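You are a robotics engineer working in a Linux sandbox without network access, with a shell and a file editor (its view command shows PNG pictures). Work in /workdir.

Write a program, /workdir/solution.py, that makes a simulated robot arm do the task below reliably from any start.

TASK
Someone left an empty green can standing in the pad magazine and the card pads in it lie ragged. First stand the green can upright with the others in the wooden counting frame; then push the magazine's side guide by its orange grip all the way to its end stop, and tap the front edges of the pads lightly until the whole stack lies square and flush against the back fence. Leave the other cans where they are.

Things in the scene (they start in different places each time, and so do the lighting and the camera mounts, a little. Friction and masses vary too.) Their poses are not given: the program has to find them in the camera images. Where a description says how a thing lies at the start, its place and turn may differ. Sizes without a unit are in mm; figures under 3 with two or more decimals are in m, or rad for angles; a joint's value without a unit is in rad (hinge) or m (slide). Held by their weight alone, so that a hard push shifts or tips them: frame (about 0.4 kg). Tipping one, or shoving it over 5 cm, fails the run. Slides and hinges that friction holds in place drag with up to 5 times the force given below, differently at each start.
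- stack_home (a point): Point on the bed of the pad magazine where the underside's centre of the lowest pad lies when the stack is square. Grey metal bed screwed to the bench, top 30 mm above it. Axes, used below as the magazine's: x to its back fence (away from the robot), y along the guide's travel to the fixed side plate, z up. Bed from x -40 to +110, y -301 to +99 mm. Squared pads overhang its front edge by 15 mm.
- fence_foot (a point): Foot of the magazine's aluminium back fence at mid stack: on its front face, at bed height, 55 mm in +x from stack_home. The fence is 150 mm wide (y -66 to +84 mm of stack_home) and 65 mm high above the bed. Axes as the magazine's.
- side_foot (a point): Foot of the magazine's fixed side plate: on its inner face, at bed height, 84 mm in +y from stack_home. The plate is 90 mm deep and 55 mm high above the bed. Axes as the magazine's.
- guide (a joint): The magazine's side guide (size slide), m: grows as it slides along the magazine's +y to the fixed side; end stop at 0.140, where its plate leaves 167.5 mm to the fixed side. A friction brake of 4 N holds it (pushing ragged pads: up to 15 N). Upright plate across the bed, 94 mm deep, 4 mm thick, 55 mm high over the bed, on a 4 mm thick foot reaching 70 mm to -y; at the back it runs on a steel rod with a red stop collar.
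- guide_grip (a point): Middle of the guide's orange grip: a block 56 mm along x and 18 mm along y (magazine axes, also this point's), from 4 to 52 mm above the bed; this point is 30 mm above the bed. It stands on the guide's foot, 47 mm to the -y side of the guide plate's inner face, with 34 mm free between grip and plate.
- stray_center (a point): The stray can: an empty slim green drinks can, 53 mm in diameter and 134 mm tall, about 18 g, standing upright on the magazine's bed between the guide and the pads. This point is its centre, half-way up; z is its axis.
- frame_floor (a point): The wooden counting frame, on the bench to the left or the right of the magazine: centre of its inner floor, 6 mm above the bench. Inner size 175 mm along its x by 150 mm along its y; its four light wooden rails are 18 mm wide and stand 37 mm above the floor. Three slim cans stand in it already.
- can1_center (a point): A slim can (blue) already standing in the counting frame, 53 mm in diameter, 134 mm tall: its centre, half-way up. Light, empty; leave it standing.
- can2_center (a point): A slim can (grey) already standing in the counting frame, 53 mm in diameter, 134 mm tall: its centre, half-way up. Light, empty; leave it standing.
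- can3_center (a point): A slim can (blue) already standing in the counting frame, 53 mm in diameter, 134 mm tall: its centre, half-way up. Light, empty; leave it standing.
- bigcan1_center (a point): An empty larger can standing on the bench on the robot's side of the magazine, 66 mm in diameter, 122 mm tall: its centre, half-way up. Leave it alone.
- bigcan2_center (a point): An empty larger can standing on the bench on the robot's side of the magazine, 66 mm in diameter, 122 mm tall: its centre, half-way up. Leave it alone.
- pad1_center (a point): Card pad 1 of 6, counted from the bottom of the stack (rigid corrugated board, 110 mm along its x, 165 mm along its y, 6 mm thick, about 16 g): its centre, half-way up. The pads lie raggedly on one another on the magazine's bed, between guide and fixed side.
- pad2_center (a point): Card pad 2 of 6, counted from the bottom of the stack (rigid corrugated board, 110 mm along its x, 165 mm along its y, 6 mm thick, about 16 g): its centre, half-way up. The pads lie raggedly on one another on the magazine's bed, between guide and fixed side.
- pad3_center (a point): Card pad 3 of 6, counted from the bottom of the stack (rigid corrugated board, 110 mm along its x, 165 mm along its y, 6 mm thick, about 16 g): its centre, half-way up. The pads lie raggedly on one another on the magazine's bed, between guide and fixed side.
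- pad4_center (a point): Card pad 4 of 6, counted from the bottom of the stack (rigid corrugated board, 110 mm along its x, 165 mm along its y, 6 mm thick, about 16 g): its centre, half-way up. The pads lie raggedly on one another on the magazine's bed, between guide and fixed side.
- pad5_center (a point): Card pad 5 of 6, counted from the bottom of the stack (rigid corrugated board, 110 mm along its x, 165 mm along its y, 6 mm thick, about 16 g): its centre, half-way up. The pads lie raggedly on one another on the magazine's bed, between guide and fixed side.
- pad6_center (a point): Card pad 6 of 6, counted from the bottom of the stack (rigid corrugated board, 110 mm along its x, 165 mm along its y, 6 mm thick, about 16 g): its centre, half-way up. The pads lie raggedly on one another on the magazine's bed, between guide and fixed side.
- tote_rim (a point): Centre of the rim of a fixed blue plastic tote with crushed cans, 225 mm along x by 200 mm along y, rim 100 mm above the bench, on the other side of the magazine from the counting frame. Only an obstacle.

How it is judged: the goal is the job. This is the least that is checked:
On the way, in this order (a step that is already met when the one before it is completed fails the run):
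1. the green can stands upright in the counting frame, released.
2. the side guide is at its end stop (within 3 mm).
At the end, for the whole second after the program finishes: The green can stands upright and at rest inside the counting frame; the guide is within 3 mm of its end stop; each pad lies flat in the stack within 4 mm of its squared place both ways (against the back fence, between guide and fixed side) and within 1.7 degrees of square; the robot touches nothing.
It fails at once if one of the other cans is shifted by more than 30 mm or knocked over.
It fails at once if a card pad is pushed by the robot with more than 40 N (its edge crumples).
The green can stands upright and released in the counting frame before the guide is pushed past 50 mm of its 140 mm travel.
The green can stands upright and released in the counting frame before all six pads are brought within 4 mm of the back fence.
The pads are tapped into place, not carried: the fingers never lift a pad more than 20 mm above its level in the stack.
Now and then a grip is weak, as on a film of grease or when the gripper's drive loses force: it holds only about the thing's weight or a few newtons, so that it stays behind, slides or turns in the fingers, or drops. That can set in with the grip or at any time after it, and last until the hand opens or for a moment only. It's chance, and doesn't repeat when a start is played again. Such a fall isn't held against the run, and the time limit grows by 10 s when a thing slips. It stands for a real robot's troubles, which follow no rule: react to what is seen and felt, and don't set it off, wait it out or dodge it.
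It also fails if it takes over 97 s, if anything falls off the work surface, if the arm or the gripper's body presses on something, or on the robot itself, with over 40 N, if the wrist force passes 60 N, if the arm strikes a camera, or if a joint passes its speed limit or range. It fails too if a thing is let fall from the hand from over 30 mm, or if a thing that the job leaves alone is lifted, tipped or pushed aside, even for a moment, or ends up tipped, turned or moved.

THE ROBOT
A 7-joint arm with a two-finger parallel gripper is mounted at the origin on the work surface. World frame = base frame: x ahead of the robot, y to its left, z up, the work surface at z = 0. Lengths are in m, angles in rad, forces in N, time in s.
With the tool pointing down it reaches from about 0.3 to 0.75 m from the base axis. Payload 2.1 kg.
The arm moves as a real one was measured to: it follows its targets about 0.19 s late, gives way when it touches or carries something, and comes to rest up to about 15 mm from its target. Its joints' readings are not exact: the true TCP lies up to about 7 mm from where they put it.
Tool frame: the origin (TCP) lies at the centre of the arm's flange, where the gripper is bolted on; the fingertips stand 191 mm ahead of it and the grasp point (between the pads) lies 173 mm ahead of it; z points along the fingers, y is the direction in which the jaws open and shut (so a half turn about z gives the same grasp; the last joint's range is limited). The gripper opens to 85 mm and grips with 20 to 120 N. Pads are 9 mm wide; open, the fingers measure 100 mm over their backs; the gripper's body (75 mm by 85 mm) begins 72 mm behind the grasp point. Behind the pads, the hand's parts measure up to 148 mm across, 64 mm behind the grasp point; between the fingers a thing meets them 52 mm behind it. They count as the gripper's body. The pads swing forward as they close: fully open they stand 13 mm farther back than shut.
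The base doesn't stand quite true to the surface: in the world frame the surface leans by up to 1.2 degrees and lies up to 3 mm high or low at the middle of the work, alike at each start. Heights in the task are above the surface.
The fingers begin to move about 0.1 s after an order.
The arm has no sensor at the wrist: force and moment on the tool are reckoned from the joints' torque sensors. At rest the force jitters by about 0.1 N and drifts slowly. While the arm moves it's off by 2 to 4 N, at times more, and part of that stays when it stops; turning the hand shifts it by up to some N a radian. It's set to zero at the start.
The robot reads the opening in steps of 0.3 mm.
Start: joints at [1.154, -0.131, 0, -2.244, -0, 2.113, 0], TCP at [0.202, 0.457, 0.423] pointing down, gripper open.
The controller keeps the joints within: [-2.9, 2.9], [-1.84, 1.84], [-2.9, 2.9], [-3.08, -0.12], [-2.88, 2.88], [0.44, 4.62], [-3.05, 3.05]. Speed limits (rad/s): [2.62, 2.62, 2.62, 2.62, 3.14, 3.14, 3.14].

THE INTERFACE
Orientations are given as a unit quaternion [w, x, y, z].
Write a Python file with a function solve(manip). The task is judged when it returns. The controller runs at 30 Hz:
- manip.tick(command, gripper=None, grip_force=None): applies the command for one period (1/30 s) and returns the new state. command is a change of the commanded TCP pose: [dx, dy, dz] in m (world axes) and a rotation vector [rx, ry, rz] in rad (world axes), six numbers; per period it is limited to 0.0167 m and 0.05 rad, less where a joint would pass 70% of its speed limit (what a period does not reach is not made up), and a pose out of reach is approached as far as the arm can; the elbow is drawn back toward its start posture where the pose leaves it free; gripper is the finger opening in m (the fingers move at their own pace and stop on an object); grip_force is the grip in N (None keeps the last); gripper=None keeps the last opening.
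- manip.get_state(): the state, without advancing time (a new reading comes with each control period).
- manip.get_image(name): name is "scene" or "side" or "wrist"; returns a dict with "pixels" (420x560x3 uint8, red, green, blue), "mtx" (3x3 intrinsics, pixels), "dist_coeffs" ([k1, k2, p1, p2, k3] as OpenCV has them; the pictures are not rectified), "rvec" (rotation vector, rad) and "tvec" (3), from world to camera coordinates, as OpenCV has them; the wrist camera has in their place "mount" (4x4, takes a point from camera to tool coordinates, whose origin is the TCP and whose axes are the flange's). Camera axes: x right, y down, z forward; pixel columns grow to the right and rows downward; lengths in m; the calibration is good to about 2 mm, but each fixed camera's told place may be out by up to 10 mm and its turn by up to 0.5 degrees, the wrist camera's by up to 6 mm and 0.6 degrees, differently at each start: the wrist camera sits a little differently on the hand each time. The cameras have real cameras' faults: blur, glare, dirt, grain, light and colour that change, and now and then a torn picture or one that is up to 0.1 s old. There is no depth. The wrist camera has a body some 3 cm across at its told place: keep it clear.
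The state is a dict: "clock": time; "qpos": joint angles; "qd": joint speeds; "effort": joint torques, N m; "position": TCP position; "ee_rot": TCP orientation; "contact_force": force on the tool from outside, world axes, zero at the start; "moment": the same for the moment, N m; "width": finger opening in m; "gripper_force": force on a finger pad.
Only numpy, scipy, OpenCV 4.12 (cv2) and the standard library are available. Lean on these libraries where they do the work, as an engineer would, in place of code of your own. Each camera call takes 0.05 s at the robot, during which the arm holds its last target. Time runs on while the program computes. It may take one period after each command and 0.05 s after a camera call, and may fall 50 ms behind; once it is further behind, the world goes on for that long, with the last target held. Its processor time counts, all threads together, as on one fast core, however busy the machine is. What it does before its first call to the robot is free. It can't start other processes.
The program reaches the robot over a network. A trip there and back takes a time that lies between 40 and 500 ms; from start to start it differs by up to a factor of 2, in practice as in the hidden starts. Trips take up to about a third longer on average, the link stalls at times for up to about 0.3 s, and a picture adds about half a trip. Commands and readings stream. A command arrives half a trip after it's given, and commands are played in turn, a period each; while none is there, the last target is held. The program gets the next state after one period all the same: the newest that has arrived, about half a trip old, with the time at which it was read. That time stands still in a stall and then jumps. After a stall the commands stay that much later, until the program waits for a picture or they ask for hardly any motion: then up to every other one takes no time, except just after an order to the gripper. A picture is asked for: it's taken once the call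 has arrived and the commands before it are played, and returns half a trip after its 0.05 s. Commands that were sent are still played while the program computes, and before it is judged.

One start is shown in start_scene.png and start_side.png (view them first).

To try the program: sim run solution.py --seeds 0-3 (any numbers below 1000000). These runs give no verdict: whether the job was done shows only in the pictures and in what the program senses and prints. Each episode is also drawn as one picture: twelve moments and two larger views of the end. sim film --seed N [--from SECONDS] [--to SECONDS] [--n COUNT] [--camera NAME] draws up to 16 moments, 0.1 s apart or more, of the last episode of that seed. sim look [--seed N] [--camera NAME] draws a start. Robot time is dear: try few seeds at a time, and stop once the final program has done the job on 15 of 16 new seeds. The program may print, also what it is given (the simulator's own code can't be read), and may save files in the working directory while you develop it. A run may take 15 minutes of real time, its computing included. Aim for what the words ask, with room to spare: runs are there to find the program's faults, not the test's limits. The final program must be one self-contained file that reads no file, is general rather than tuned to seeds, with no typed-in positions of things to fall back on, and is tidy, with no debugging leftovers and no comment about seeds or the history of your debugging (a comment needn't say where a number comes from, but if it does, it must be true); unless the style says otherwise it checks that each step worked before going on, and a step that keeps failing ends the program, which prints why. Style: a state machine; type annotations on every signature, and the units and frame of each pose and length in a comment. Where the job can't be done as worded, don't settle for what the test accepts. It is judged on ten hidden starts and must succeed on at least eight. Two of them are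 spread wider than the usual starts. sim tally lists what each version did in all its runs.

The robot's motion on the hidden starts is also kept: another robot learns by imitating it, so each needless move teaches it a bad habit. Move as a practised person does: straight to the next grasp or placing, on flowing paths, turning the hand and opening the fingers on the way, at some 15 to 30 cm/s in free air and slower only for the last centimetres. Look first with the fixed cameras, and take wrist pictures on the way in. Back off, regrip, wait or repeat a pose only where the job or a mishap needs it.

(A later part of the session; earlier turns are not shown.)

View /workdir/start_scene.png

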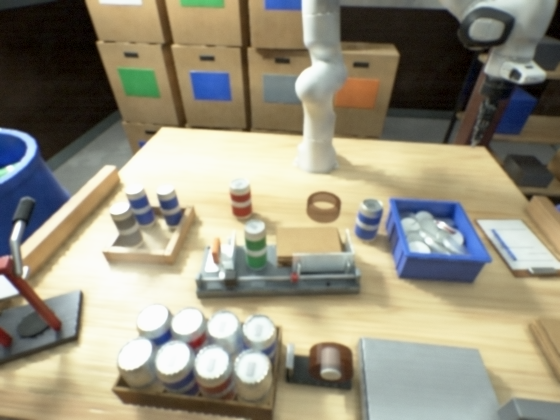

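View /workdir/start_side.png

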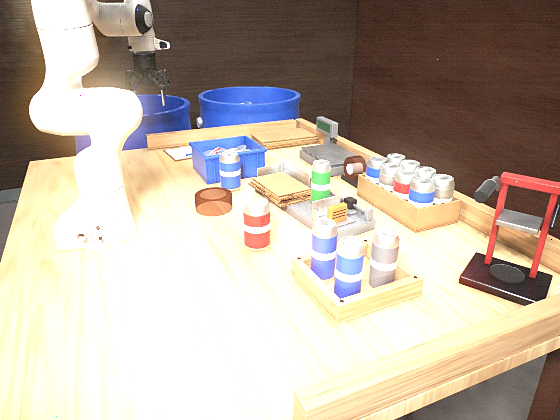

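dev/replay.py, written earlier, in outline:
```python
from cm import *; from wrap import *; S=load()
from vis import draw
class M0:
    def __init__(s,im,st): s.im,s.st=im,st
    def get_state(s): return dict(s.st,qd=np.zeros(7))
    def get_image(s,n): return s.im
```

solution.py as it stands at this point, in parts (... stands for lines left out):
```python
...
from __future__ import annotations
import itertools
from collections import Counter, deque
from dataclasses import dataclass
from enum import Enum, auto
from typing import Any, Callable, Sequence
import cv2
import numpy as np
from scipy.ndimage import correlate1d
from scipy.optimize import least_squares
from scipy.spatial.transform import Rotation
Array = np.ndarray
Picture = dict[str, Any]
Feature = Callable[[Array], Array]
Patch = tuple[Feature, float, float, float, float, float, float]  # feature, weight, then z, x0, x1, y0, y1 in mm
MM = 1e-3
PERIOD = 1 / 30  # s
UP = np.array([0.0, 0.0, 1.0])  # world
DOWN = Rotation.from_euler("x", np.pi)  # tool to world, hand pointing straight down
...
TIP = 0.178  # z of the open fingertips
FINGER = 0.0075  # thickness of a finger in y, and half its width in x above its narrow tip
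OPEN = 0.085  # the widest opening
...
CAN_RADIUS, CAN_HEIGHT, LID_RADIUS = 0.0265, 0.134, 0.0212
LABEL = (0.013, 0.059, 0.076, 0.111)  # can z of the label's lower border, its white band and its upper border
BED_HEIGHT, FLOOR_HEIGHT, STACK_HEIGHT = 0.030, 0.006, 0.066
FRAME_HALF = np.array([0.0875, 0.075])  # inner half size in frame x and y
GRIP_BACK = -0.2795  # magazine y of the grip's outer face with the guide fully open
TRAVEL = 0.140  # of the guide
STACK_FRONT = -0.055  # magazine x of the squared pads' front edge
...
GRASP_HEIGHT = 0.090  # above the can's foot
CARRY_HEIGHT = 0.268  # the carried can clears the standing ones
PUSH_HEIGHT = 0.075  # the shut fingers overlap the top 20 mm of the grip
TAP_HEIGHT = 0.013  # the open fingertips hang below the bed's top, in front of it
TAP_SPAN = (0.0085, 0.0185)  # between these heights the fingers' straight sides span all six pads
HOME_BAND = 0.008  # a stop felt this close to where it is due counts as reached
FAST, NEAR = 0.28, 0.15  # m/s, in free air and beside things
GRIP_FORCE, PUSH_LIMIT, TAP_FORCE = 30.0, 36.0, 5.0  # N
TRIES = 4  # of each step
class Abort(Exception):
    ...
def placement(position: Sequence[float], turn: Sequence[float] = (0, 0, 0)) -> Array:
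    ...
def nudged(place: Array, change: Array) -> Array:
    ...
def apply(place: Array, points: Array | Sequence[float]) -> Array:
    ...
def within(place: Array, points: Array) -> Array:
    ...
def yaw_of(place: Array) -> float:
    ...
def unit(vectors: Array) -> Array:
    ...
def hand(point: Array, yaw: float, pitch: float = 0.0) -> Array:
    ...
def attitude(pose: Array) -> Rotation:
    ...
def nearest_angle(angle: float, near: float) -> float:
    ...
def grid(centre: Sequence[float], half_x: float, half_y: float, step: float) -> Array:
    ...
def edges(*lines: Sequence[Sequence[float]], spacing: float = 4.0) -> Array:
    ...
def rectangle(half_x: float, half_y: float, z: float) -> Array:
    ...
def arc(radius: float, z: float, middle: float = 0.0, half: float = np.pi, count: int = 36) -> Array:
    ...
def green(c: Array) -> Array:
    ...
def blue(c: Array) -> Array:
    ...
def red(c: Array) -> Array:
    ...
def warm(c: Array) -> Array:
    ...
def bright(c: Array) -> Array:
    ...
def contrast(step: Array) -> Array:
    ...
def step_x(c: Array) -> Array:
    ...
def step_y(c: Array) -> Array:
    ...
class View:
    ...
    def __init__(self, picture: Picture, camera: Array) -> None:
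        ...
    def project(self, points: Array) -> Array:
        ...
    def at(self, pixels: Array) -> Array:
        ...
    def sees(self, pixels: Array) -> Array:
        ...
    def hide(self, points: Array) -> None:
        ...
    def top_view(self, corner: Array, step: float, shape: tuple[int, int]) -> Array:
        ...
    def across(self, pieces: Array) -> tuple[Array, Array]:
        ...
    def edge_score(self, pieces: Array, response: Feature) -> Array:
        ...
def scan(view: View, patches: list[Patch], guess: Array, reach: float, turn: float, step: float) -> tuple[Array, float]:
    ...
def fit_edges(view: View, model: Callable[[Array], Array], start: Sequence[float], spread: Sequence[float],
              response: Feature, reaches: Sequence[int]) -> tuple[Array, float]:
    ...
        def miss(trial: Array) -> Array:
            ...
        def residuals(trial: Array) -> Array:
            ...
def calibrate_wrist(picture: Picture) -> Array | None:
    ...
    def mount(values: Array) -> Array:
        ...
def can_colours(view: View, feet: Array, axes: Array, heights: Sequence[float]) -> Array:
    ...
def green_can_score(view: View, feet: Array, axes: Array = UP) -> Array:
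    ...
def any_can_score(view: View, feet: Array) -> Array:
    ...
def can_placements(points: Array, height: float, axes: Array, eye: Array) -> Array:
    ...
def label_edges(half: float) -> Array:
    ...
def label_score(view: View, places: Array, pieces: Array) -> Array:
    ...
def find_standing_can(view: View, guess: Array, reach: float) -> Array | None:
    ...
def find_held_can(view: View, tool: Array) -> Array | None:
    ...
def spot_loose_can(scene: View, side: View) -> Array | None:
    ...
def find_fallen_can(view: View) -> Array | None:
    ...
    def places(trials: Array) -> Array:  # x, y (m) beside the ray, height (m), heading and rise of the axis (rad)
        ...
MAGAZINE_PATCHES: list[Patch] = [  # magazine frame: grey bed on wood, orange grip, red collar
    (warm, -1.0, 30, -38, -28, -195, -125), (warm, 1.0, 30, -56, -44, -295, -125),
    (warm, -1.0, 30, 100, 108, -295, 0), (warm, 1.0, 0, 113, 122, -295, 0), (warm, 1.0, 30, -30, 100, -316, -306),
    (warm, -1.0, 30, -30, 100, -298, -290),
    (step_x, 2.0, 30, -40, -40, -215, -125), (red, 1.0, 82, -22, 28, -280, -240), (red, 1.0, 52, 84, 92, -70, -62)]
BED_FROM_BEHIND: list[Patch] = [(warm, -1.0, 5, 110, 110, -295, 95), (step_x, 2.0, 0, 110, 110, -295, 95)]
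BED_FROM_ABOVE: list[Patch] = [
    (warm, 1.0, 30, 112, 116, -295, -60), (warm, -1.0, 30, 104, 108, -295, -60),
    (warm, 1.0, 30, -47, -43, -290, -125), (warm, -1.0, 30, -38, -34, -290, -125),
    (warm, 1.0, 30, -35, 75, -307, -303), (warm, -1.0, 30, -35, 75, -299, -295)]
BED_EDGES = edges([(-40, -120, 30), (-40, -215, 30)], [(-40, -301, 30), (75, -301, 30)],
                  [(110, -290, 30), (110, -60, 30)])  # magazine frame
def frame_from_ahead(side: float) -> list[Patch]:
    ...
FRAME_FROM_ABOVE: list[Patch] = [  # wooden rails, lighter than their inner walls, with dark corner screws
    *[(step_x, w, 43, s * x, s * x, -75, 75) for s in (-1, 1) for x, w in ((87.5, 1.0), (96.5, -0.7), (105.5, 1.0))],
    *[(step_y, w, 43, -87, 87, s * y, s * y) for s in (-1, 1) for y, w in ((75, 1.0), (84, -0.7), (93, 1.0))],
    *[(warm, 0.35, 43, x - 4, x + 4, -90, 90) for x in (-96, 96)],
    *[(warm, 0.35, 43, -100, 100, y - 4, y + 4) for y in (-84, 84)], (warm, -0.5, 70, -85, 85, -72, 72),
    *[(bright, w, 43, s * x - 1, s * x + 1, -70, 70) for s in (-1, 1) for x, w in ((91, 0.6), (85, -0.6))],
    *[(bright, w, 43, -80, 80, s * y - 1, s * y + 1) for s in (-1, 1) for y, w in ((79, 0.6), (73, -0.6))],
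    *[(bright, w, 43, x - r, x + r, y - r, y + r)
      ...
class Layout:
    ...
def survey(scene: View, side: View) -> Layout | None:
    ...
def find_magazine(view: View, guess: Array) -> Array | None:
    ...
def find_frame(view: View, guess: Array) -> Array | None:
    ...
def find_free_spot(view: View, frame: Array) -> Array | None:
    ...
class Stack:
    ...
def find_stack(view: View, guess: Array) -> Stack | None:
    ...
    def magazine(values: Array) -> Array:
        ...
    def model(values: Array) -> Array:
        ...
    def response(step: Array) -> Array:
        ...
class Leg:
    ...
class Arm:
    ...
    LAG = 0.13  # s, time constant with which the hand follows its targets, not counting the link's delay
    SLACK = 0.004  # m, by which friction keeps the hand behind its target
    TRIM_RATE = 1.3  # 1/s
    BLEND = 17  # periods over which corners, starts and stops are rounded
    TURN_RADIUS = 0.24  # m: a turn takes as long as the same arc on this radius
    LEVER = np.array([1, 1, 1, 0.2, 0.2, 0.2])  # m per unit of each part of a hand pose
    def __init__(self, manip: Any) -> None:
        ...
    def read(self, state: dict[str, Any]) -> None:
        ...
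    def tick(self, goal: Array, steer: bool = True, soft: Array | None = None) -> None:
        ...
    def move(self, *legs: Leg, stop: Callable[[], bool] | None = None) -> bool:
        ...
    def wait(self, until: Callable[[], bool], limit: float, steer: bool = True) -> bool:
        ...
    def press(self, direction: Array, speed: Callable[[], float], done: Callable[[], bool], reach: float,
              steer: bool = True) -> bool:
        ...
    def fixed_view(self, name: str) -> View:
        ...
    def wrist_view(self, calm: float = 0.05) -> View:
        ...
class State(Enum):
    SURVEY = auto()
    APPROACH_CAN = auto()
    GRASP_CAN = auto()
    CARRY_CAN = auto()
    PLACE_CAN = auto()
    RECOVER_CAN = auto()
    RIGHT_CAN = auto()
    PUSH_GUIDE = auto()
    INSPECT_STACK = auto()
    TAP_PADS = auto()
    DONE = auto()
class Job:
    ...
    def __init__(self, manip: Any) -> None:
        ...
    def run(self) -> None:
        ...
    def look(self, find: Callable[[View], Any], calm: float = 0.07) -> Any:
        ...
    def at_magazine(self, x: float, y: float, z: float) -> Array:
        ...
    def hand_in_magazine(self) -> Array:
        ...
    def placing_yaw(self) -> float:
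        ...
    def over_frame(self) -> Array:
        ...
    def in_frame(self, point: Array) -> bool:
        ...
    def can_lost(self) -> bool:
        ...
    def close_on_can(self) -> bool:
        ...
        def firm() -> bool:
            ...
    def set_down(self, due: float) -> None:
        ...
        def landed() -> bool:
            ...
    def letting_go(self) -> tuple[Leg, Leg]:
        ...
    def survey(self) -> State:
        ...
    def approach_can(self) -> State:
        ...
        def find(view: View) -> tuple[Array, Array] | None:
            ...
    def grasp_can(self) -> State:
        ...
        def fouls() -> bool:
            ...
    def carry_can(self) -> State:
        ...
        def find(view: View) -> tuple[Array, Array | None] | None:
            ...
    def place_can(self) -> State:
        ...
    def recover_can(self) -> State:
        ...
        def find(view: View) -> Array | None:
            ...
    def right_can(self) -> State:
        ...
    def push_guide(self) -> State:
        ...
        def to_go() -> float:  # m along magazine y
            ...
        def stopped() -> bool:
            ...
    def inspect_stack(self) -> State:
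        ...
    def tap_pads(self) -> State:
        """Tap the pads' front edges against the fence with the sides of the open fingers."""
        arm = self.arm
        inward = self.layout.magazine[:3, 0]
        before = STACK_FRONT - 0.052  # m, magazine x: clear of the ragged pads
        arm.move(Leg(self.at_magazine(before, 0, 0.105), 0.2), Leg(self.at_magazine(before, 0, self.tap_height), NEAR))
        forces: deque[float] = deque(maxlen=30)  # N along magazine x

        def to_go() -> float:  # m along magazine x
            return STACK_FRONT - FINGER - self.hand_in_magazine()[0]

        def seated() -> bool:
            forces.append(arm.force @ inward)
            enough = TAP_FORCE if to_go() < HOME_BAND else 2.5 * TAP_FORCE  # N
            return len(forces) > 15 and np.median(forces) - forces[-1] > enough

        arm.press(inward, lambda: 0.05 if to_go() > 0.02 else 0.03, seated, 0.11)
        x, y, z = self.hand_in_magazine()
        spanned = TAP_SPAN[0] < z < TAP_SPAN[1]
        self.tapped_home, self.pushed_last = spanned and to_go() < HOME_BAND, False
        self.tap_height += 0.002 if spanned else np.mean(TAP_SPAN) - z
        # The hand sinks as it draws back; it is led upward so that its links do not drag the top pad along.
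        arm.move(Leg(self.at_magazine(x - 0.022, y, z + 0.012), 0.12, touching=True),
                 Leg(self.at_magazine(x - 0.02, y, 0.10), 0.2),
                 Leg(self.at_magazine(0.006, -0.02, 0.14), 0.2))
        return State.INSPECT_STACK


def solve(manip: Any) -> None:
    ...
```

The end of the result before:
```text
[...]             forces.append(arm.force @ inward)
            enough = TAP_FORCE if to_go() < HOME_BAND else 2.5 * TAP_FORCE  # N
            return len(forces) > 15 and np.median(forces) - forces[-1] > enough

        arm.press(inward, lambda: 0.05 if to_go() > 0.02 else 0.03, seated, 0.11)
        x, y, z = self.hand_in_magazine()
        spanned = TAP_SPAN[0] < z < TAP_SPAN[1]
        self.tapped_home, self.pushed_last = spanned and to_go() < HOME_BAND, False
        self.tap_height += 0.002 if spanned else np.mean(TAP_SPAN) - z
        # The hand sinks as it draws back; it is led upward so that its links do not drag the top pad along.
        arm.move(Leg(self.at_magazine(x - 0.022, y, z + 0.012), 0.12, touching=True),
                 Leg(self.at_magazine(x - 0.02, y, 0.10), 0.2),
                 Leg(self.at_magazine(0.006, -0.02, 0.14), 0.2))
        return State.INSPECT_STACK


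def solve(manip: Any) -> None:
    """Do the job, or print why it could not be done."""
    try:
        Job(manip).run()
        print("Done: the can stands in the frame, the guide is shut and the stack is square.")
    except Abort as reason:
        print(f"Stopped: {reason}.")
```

```bash
cd /workdir && python3 - <<'E'
import sys;sys.path.insert(0,'dev')
from replay import *
fv=lambda p:S.View(p,np.linalg.inv(S.placement(p['tvec'],p['rvec'])));out=[];seen=set()
for f in sorted(glob.glob('data/r*')):
    log,pics,mount,L=pickle.load(open(f,'rb'))
    if L is None or f[10:] in seen: continue
    seen.add(f[10:]);v=fv(pics[0][2]);M=L['magazine']
    P=S.apply(M,S.grid((-.13,-.08,0),.15,.3,.002));im=np.exp(v.at(v.project(P)));im=np.uint8(np.clip(im/np.percentile(im,99)*255,0,255))[...,::-1].copy()
    px=lambda x,y:(int((y+.38)/.002),int((x+.28)/.002))
    cv2.rectangle(im,px(-.135,-.055),px(-.055,.055),(0,0,255));cv2.circle(im,px(0,-.305),6,(0,0,255));out.append(im)
cv2.imwrite('pics/a.png',cv2.resize(grid(out,4),None,fx=1.4,fy=1.4))
E
```

View /workdir/pics/a.png

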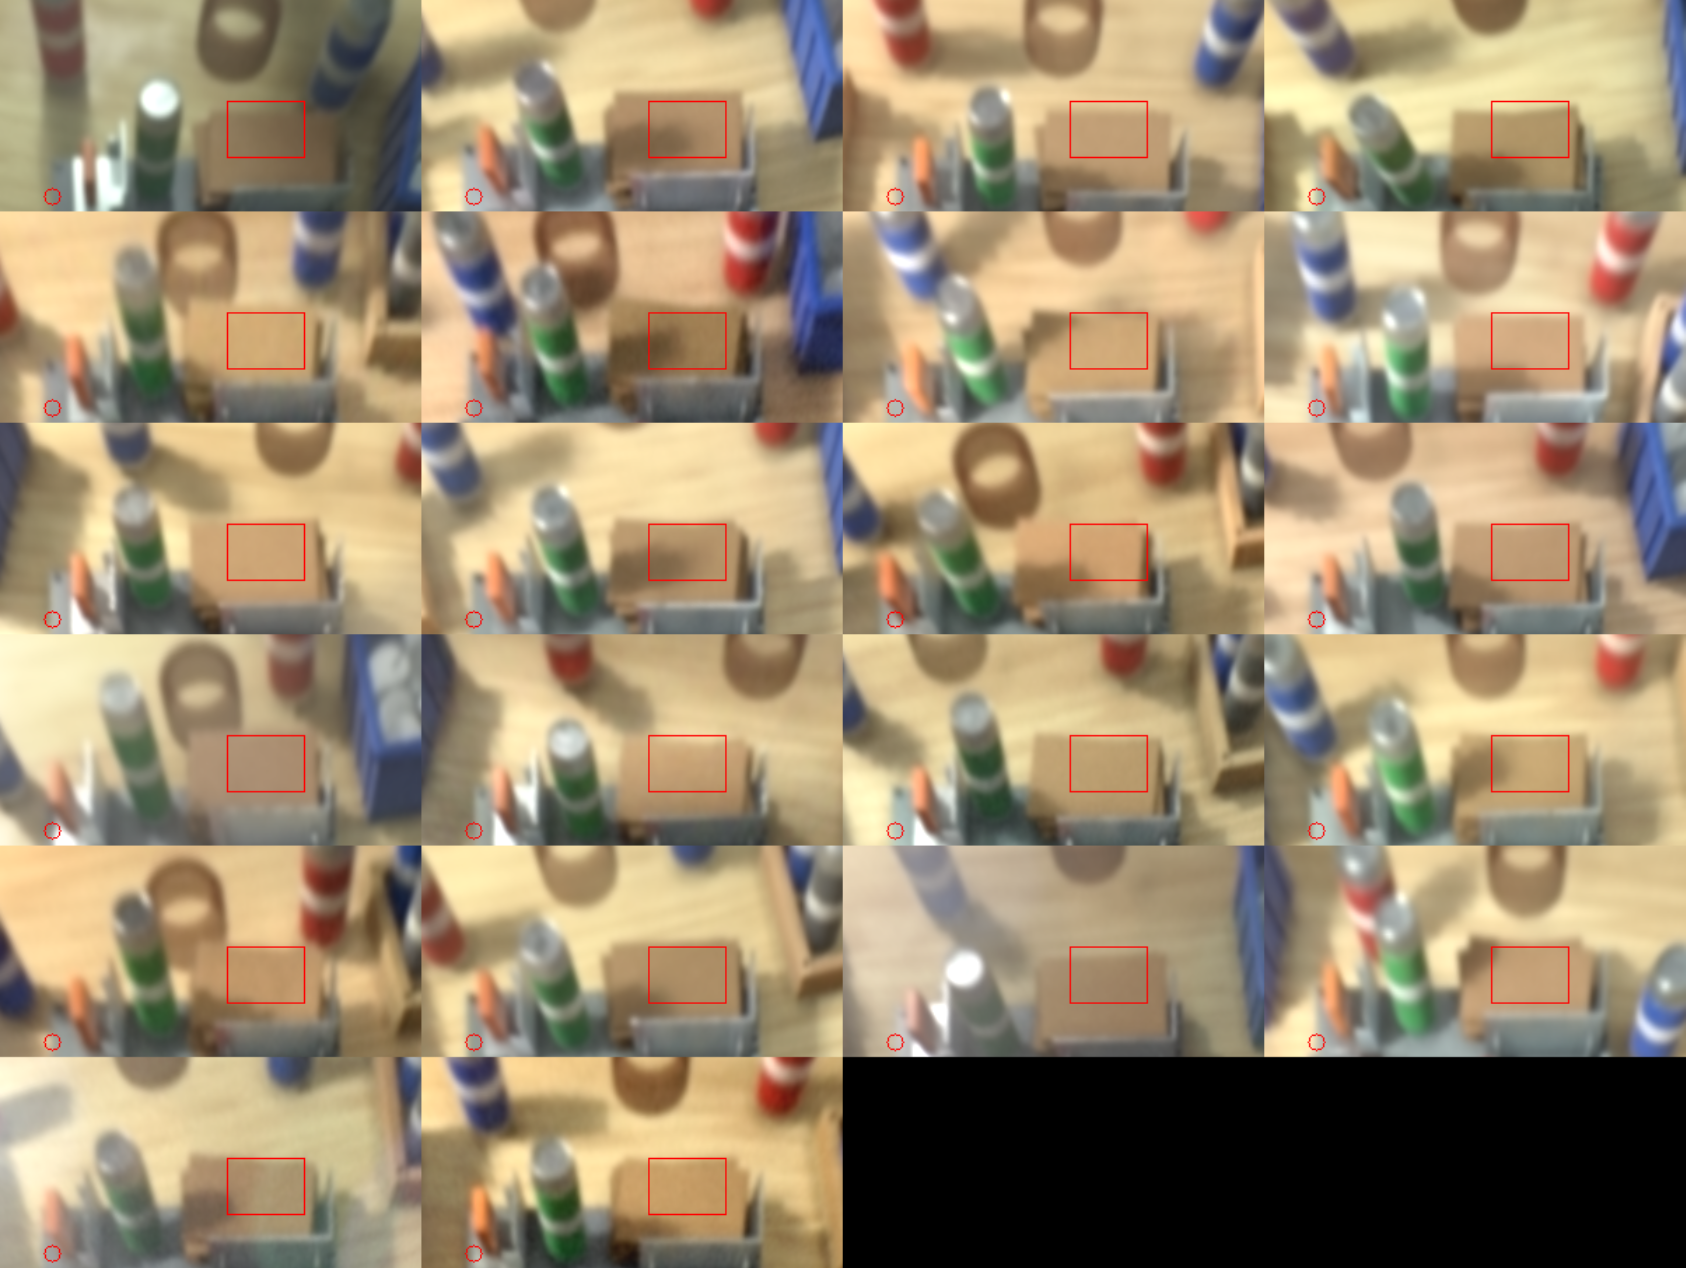

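```bash
cd /workdir && cat > dev/bc.py <<'E'
from replay import *
fv=lambda p:S.View(p,np.linalg.inv(S.placement(p['tvec'],p['rvec'])));seen=set()
for f in sorted(glob.glob('data/r*'))[::-1]:
    log,pics,mount,L=pickle.load(open(f,'rb'))
    if L is None or f[10:] in seen: continue
    seen.add(f[10:]);v=fv(pics[0][2]);M=S.survey(v,fv(pics[1][2])).magazine
    loc=S.grid((-.17,-.05,0),.15,.27,.003);feet=S.apply(M,loc);S.CAN_RADIUS=.033
    c=S.can_colours(v,feet,S.UP,(.02,.04,.061,.08,.095,.116));S.CAN_RADIUS=.0265;o=f[5:9]
    for fn in (lambda c:S.blue(c),lambda c:S.red(c)-.2):
        a=fn(c);s=np.minimum(a[0],a[1])+np.minimum(a[3],a[4])-a[2]-a[5];o+='  can %s %.1f'%((loc.reshape(-1,3)[s.argmax()][:2]*1e3).round(),s.max())
    M=L['magazine'];g=[l for l in log if l[0]=='tap_pads']
    if g:
        P=np.array([S.within(M,s['position']+Ro.from_quat(s['ee_rot'],scalar_first=True).apply([0,0,.178])) for _,s,*r in g])*1e3
        k=np.argmax(P[:,2]<68);o+='   x at z68 %.0f  at z35 %.0f  xmin %.0f'%(P[k,0],P[np.argmax(P[:,2]<35),0],P[:,0].min())
    print(o)
E
python3 dev/bc.py
```

```text
r027  can [-20. 184.] 0.5  can [-128. -209.] 0.5   x at z68 -113  at z35 -115  xmin -117
r026  can [-236.  220.] 0.5  can [-227.   37.] 0.6   x at z68 -113  at z35 -113  xmin -115
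r025  can [-185.  124.] 1.5  can [-215.  136.] 1.5   x at z68 -119  at z35 -120  xmin -122
r021  can [-185.  118.] 0.9  can [-218.  127.] 1.1   x at z68 -115  at z35 -116  xmin -118
r020  can [-245.  208.] 0.4  can [-59. 190.] 0.2   x at z68 -117  at z35 -117  xmin -120
r019  can [-101. -320.] 0.6  can [-227.   13.] 0.7   x at z68 -112  at z35 -112  xmin -114
r018  can [-134.   64.] 1.0  can [-167.   67.] 1.0   x at z68 -112  at z35 -112  xmin -114
r015  can [-206.   22.] 0.9  can [-239.   25.] 1.0   x at z68 -114  at z35 -114  xmin -115
r014  can [-200. -173.] 0.9  can [-230. -179.] 0.9   x at z68 -111  at z35 -112  xmin -115
r013  can [-320.  220.] 0.5  can [-206.   40.] 0.5   x at z68 -111  at z35 -112  xmin -114
r012  can [-185.   46.] 0.8  can [-218.   52.] 1.0   x at z68 -115  at z35 -115  xmin -117
r011  can [-170.   94.] 1.0  can [-200.   97.] 1.0   x at z68 -112  at z35 -110  xmin -115
r009  can [-233.  109.] 0.9  can [-266.  118.] 1.1   x at z68 -111  at z35 -112  xmin -115
r008  can [-179.  193.] 0.8  can [-209.  205.] 0.8   x at z68 -113  at z35 -114  xmin -116
r007  can [-140.  109.] 0.8  can [-173.  121.] 1.1   x at z68 -117  at z35 -118  xmin -120
r006  can [-236.  136.] 0.8  can [-269.  142.] 1.1   x at z68 -119  at z35 -119  xmin -121
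r005  can [-134.   76.] 1.1  can [-167.   82.] 1.5   x at z68 -116  at z35 -117  xmin -120
r004  can [-266.   79.] 0.7  can [-158.   61.] 0.8   x at z68 -114  at z35 -115  xmin -117
r003  can [-281.  184.] 1.0  can [-317.  184.] 0.6   x at z68 -113  at z35 -112  xmin -113
r002  can [-182. -290.] 0.8  can [-167.  130.] 0.9   x at z68 -110  at z35 -111  xmin -111
r001  can [-230.   43.] 0.9  can [-266.   43.] 1.1
r000  can [-143.  217.] 0.5  can [-113.   79.] 0.6   x at z68 -117  at z35 -117  xmin -117
```

```bash
cd /workdir && python3 - <<'E'
s=open('solution.py').read()
def R(a,b):
    global s
    assert s.count(a)==1,a
    s=s.replace(a,b)
R('''        before = STACK_FRONT - 0.052  # m, magazine x: clear of the ragged pads
        arm.move(Leg(self.at_magazine(before, 0, 0.105), 0.2), Leg(self.at_magazine(before, 0, self.tap_height), NEAR))
''','''        before = STACK_FRONT - 0.045, -0.012  # m, magazine x and y: between the ragged pads and the bench's clutter
        arm.move(Leg(self.at_magazine(*before, 0.105), 0.2), Leg(self.at_magazine(*before, self.tap_height), NEAR))
''')
open('solution.py','w').write(s)
E
awk 'length>120{print FILENAME":"FNR": "length}' solution.py; md5sum solution.py; sim run solution.py --seeds 30-33 2>&1 | cut -c1-200 | grep -v -E "INSPECT|printed"
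```

```text
32e0168cd670b66d3a2d8bb29a643438  solution.py
seed 30: ran (29.86 s, 0.84 s of it while the program computed)
  peaks (forces smoothed over 0.04 s; joint_speed as a share of its limit): {'wrist_N': 30.28, 'joint_speed': 0.23}
      0.0 s  SURVEY
      0.0 s  APPROACH_CAN
      4.6 s  GRASP_CAN
      6.2 s  CARRY_CAN
     10.3 s  PLACE_CAN
     14.5 s  PUSH_GUIDE
             guide 0.0 mm short, pads 21.0 mm out
     23.1 s  TAP_PADS
             guide 0.0 mm short, pads 1.0 mm out
    Done: the can stands in the frame, the guide is shut and the stack is square.
seed 31: ran (28.29 s, 0.9 s of it while the program computed)
  peaks (forces smoothed over 0.04 s; joint_speed as a share of its limit): {'wrist_N': 33.93, 'joint_speed': 0.49}
      0.0 s  SURVEY
      0.0 s  APPROACH_CAN
      4.9 s  GRASP_CAN
      6.6 s  CARRY_CAN
      9.6 s  PLACE_CAN
     14.0 s  PUSH_GUIDE
             guide 0.0 mm short, pads 19.5 mm out
     21.0 s  TAP_PADS
             guide 0.0 mm short, pads 1.5 mm out
    Done: the can stands in the frame, the guide is shut and the stack is square.
seed 32: ran (30.82 s, 0.79 s of it while the program computed)
  peaks (forces smoothed over 0.04 s; joint_speed as a share of its limit): {'wrist_N': 26.43, 'joint_speed': 0.22}
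      0.0 s  SURVEY
      0.0 s  APPROACH_CAN
      4.6 s  GRASP_CAN
      6.3 s  CARRY_CAN
     10.5 s  PLACE_CAN
     14.8 s  PUSH_GUIDE
             guide 0.1 mm short, pads 23.5 mm out
     23.4 s  TAP_PADS
             guide 0.3 mm short, pads 1.5 mm out
    Done: the can stands in the frame, the guide is shut and the stack is square.
seed 33: ran (28.2 s, 0.81 s of it while the program computed)
  peaks (forces smoothed over 0.04 s; joint_speed as a share of its limit): {'wrist_N': 31.1, 'joint_speed': 0.5}
      0.0 s  SURVEY
      0.0 s  APPROACH_CAN
      4.5 s  GRASP_CAN
      6.1 s  CARRY_CAN
      9.8 s  PLACE_CAN
     14.3 s  PUSH_GUIDE
             guide 0.2 mm short, pads 21.5 mm out
     21.5 s  TAP_PADS
             guide 0.0 mm short, pads 1.0 mm out
    Done: the can stands in the frame, the guide is shut and the stack is square.
seed 30 drawn, picture: /workdir/pics/film_46_30.png
seed 31 drawn, picture: /workdir/pics/film_46_31.png
seed 32 drawn, picture: /workdir/pics/film_46_32.png
seed 33 drawn, picture: /workdir/pics/film_46_33.png
4 run
```

```bash
cd /workdir && cat > dev/ends.py <<'E'
import cv2,glob,sys,os,numpy as np
out=[]
for s in sys.argv[1:]:
    f=max(glob.glob('pics/film_*_%s.png'%s),key=os.path.getmtime);im=cv2.imread(f);e=np.hstack([im[760:1080,40:560],im[800:1120,780:1200]]);cv2.putText(e,s,(5,25),0,.9,(0,255,255),2);out.append(e)
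cv2.imwrite('pics/a.png',np.vstack([np.hstack(out[i:i+2]) for i in range(0,len(out),2)]))
E
sim run solution.py --seeds 34-37 2>&1 | cut -c1-200 | grep -v -E "INSPECT|printed|SURVEY|drawn"; python3 dev/ends.py 30 31 32 33 34 35 36 37
```

View /workdir/pics/a.png

```text
seed 34: stopped at 29.98 s: the force at the wrist passed 60 N (29.98 s, 0.88 s of it while the program computed)
  peaks (forces smoothed over 0.04 s; joint_speed as a share of its limit): {'wrist_N': 63.66, 'joint_speed': 0.26}
      0.0 s  APPROACH_CAN
      4.6 s  GRASP_CAN
      6.3 s  CARRY_CAN
     10.1 s  PLACE_CAN
     14.4 s  PUSH_GUIDE
             guide 0.0 mm short, pads 28.5 mm out
     23.5 s  TAP_PADS
             guide 0.0 mm short, pads 1.0 mm out
     28.0 s  TAP_PADS
seed 35: ran (30.58 s, 0.86 s of it while the program computed)
  peaks (forces smoothed over 0.04 s; joint_speed as a share of its limit): {'wrist_N': 29.65, 'joint_speed': 0.25}
      0.0 s  APPROACH_CAN
      4.8 s  GRASP_CAN
      6.5 s  CARRY_CAN
     10.5 s  PLACE_CAN
     15.1 s  PUSH_GUIDE
             guide 0.0 mm short, pads 21.0 mm out
     23.6 s  TAP_PADS
             guide 0.0 mm short, pads 1.0 mm out
    Done: the can stands in the frame, the guide is shut and the stack is square.
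seed 36: ran (28.24 s, 0.82 s of it while the program computed)
  peaks (forces smoothed over 0.04 s; joint_speed as a share of its limit): {'wrist_N': 28.88, 'joint_speed': 0.47}
      0.0 s  APPROACH_CAN
      4.5 s  GRASP_CAN
      6.5 s  CARRY_CAN
      9.8 s  PLACE_CAN
     14.0 s  PUSH_GUIDE
             guide 0.0 mm short, pads 21.0 mm out
     21.1 s  TAP_PADS
             guide 0.0 mm short, pads 1.0 mm out
    Done: the can stands in the frame, the guide is shut and the stack is square.
seed 37: ran (28.23 s, 0.92 s of it while the program computed)
  peaks (forces smoothed over 0.04 s; joint_speed as a share of its limit): {'wrist_N': 32.48, 'joint_speed': 0.39}
      0.0 s  APPROACH_CAN
      4.5 s  GRASP_CAN
      6.1 s  CARRY_CAN
      9.7 s  PLACE_CAN
     14.0 s  PUSH_GUIDE
             guide 0.0 mm short, pads 17.0 mm out
     21.1 s  TAP_PADS
             guide 0.0 mm short, pads 1.0 mm out
    Done: the can stands in the frame, the guide is shut and the stack is square.
4 run
```

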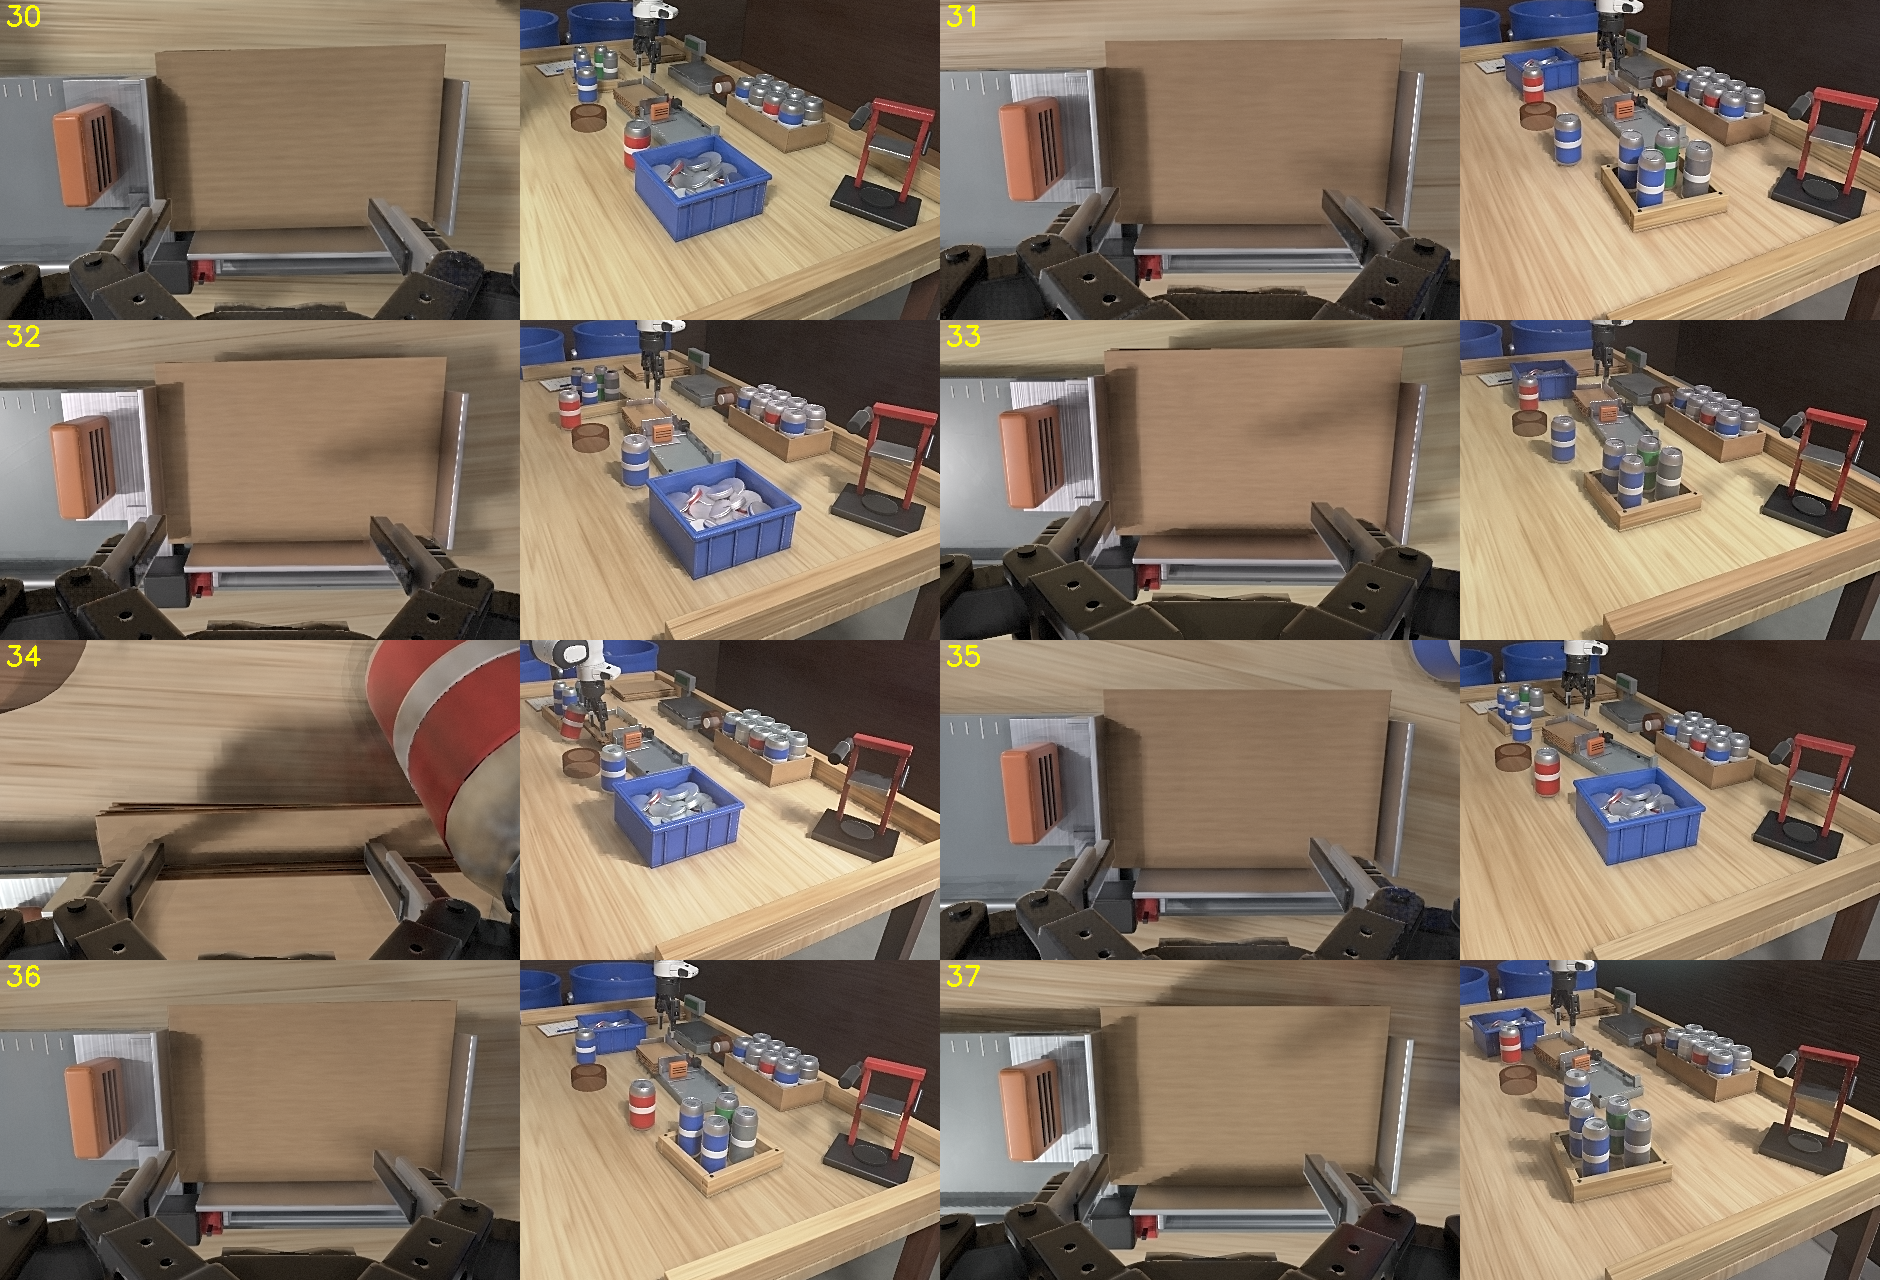

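```bash
cd /workdir && sim film --seed 34 --from 23.3 --to 29.9 --n 16 --camera wrist; sim film --seed 34 --from 23.3 --to 29.9 --n 16 --camera scene; sim look --seed 34 --camera scene; sim tally | tail -3
```

```text
picture: /workdir/pics/part_4_34.png
picture: /workdir/pics/part_5_34.png
picture: /workdir/pics/look_5.png
version 8, dev/drop48.py: 2 runs, on seeds 11; peak wrist force 41 N, highest fall 85 mm, largest shift of a thing to be left alone 13 mm
version 9, solution.py: 4 runs, on seeds 20-23; peak wrist force 38 N, highest fall 0 mm, largest shift of a thing to be left alone 4 mm
version 10, solution.py as it stands: 8 runs, on seeds 30-37; peak wrist force 64 N, highest fall 0 mm, largest shift of a thing to be left alone 40 mm
```

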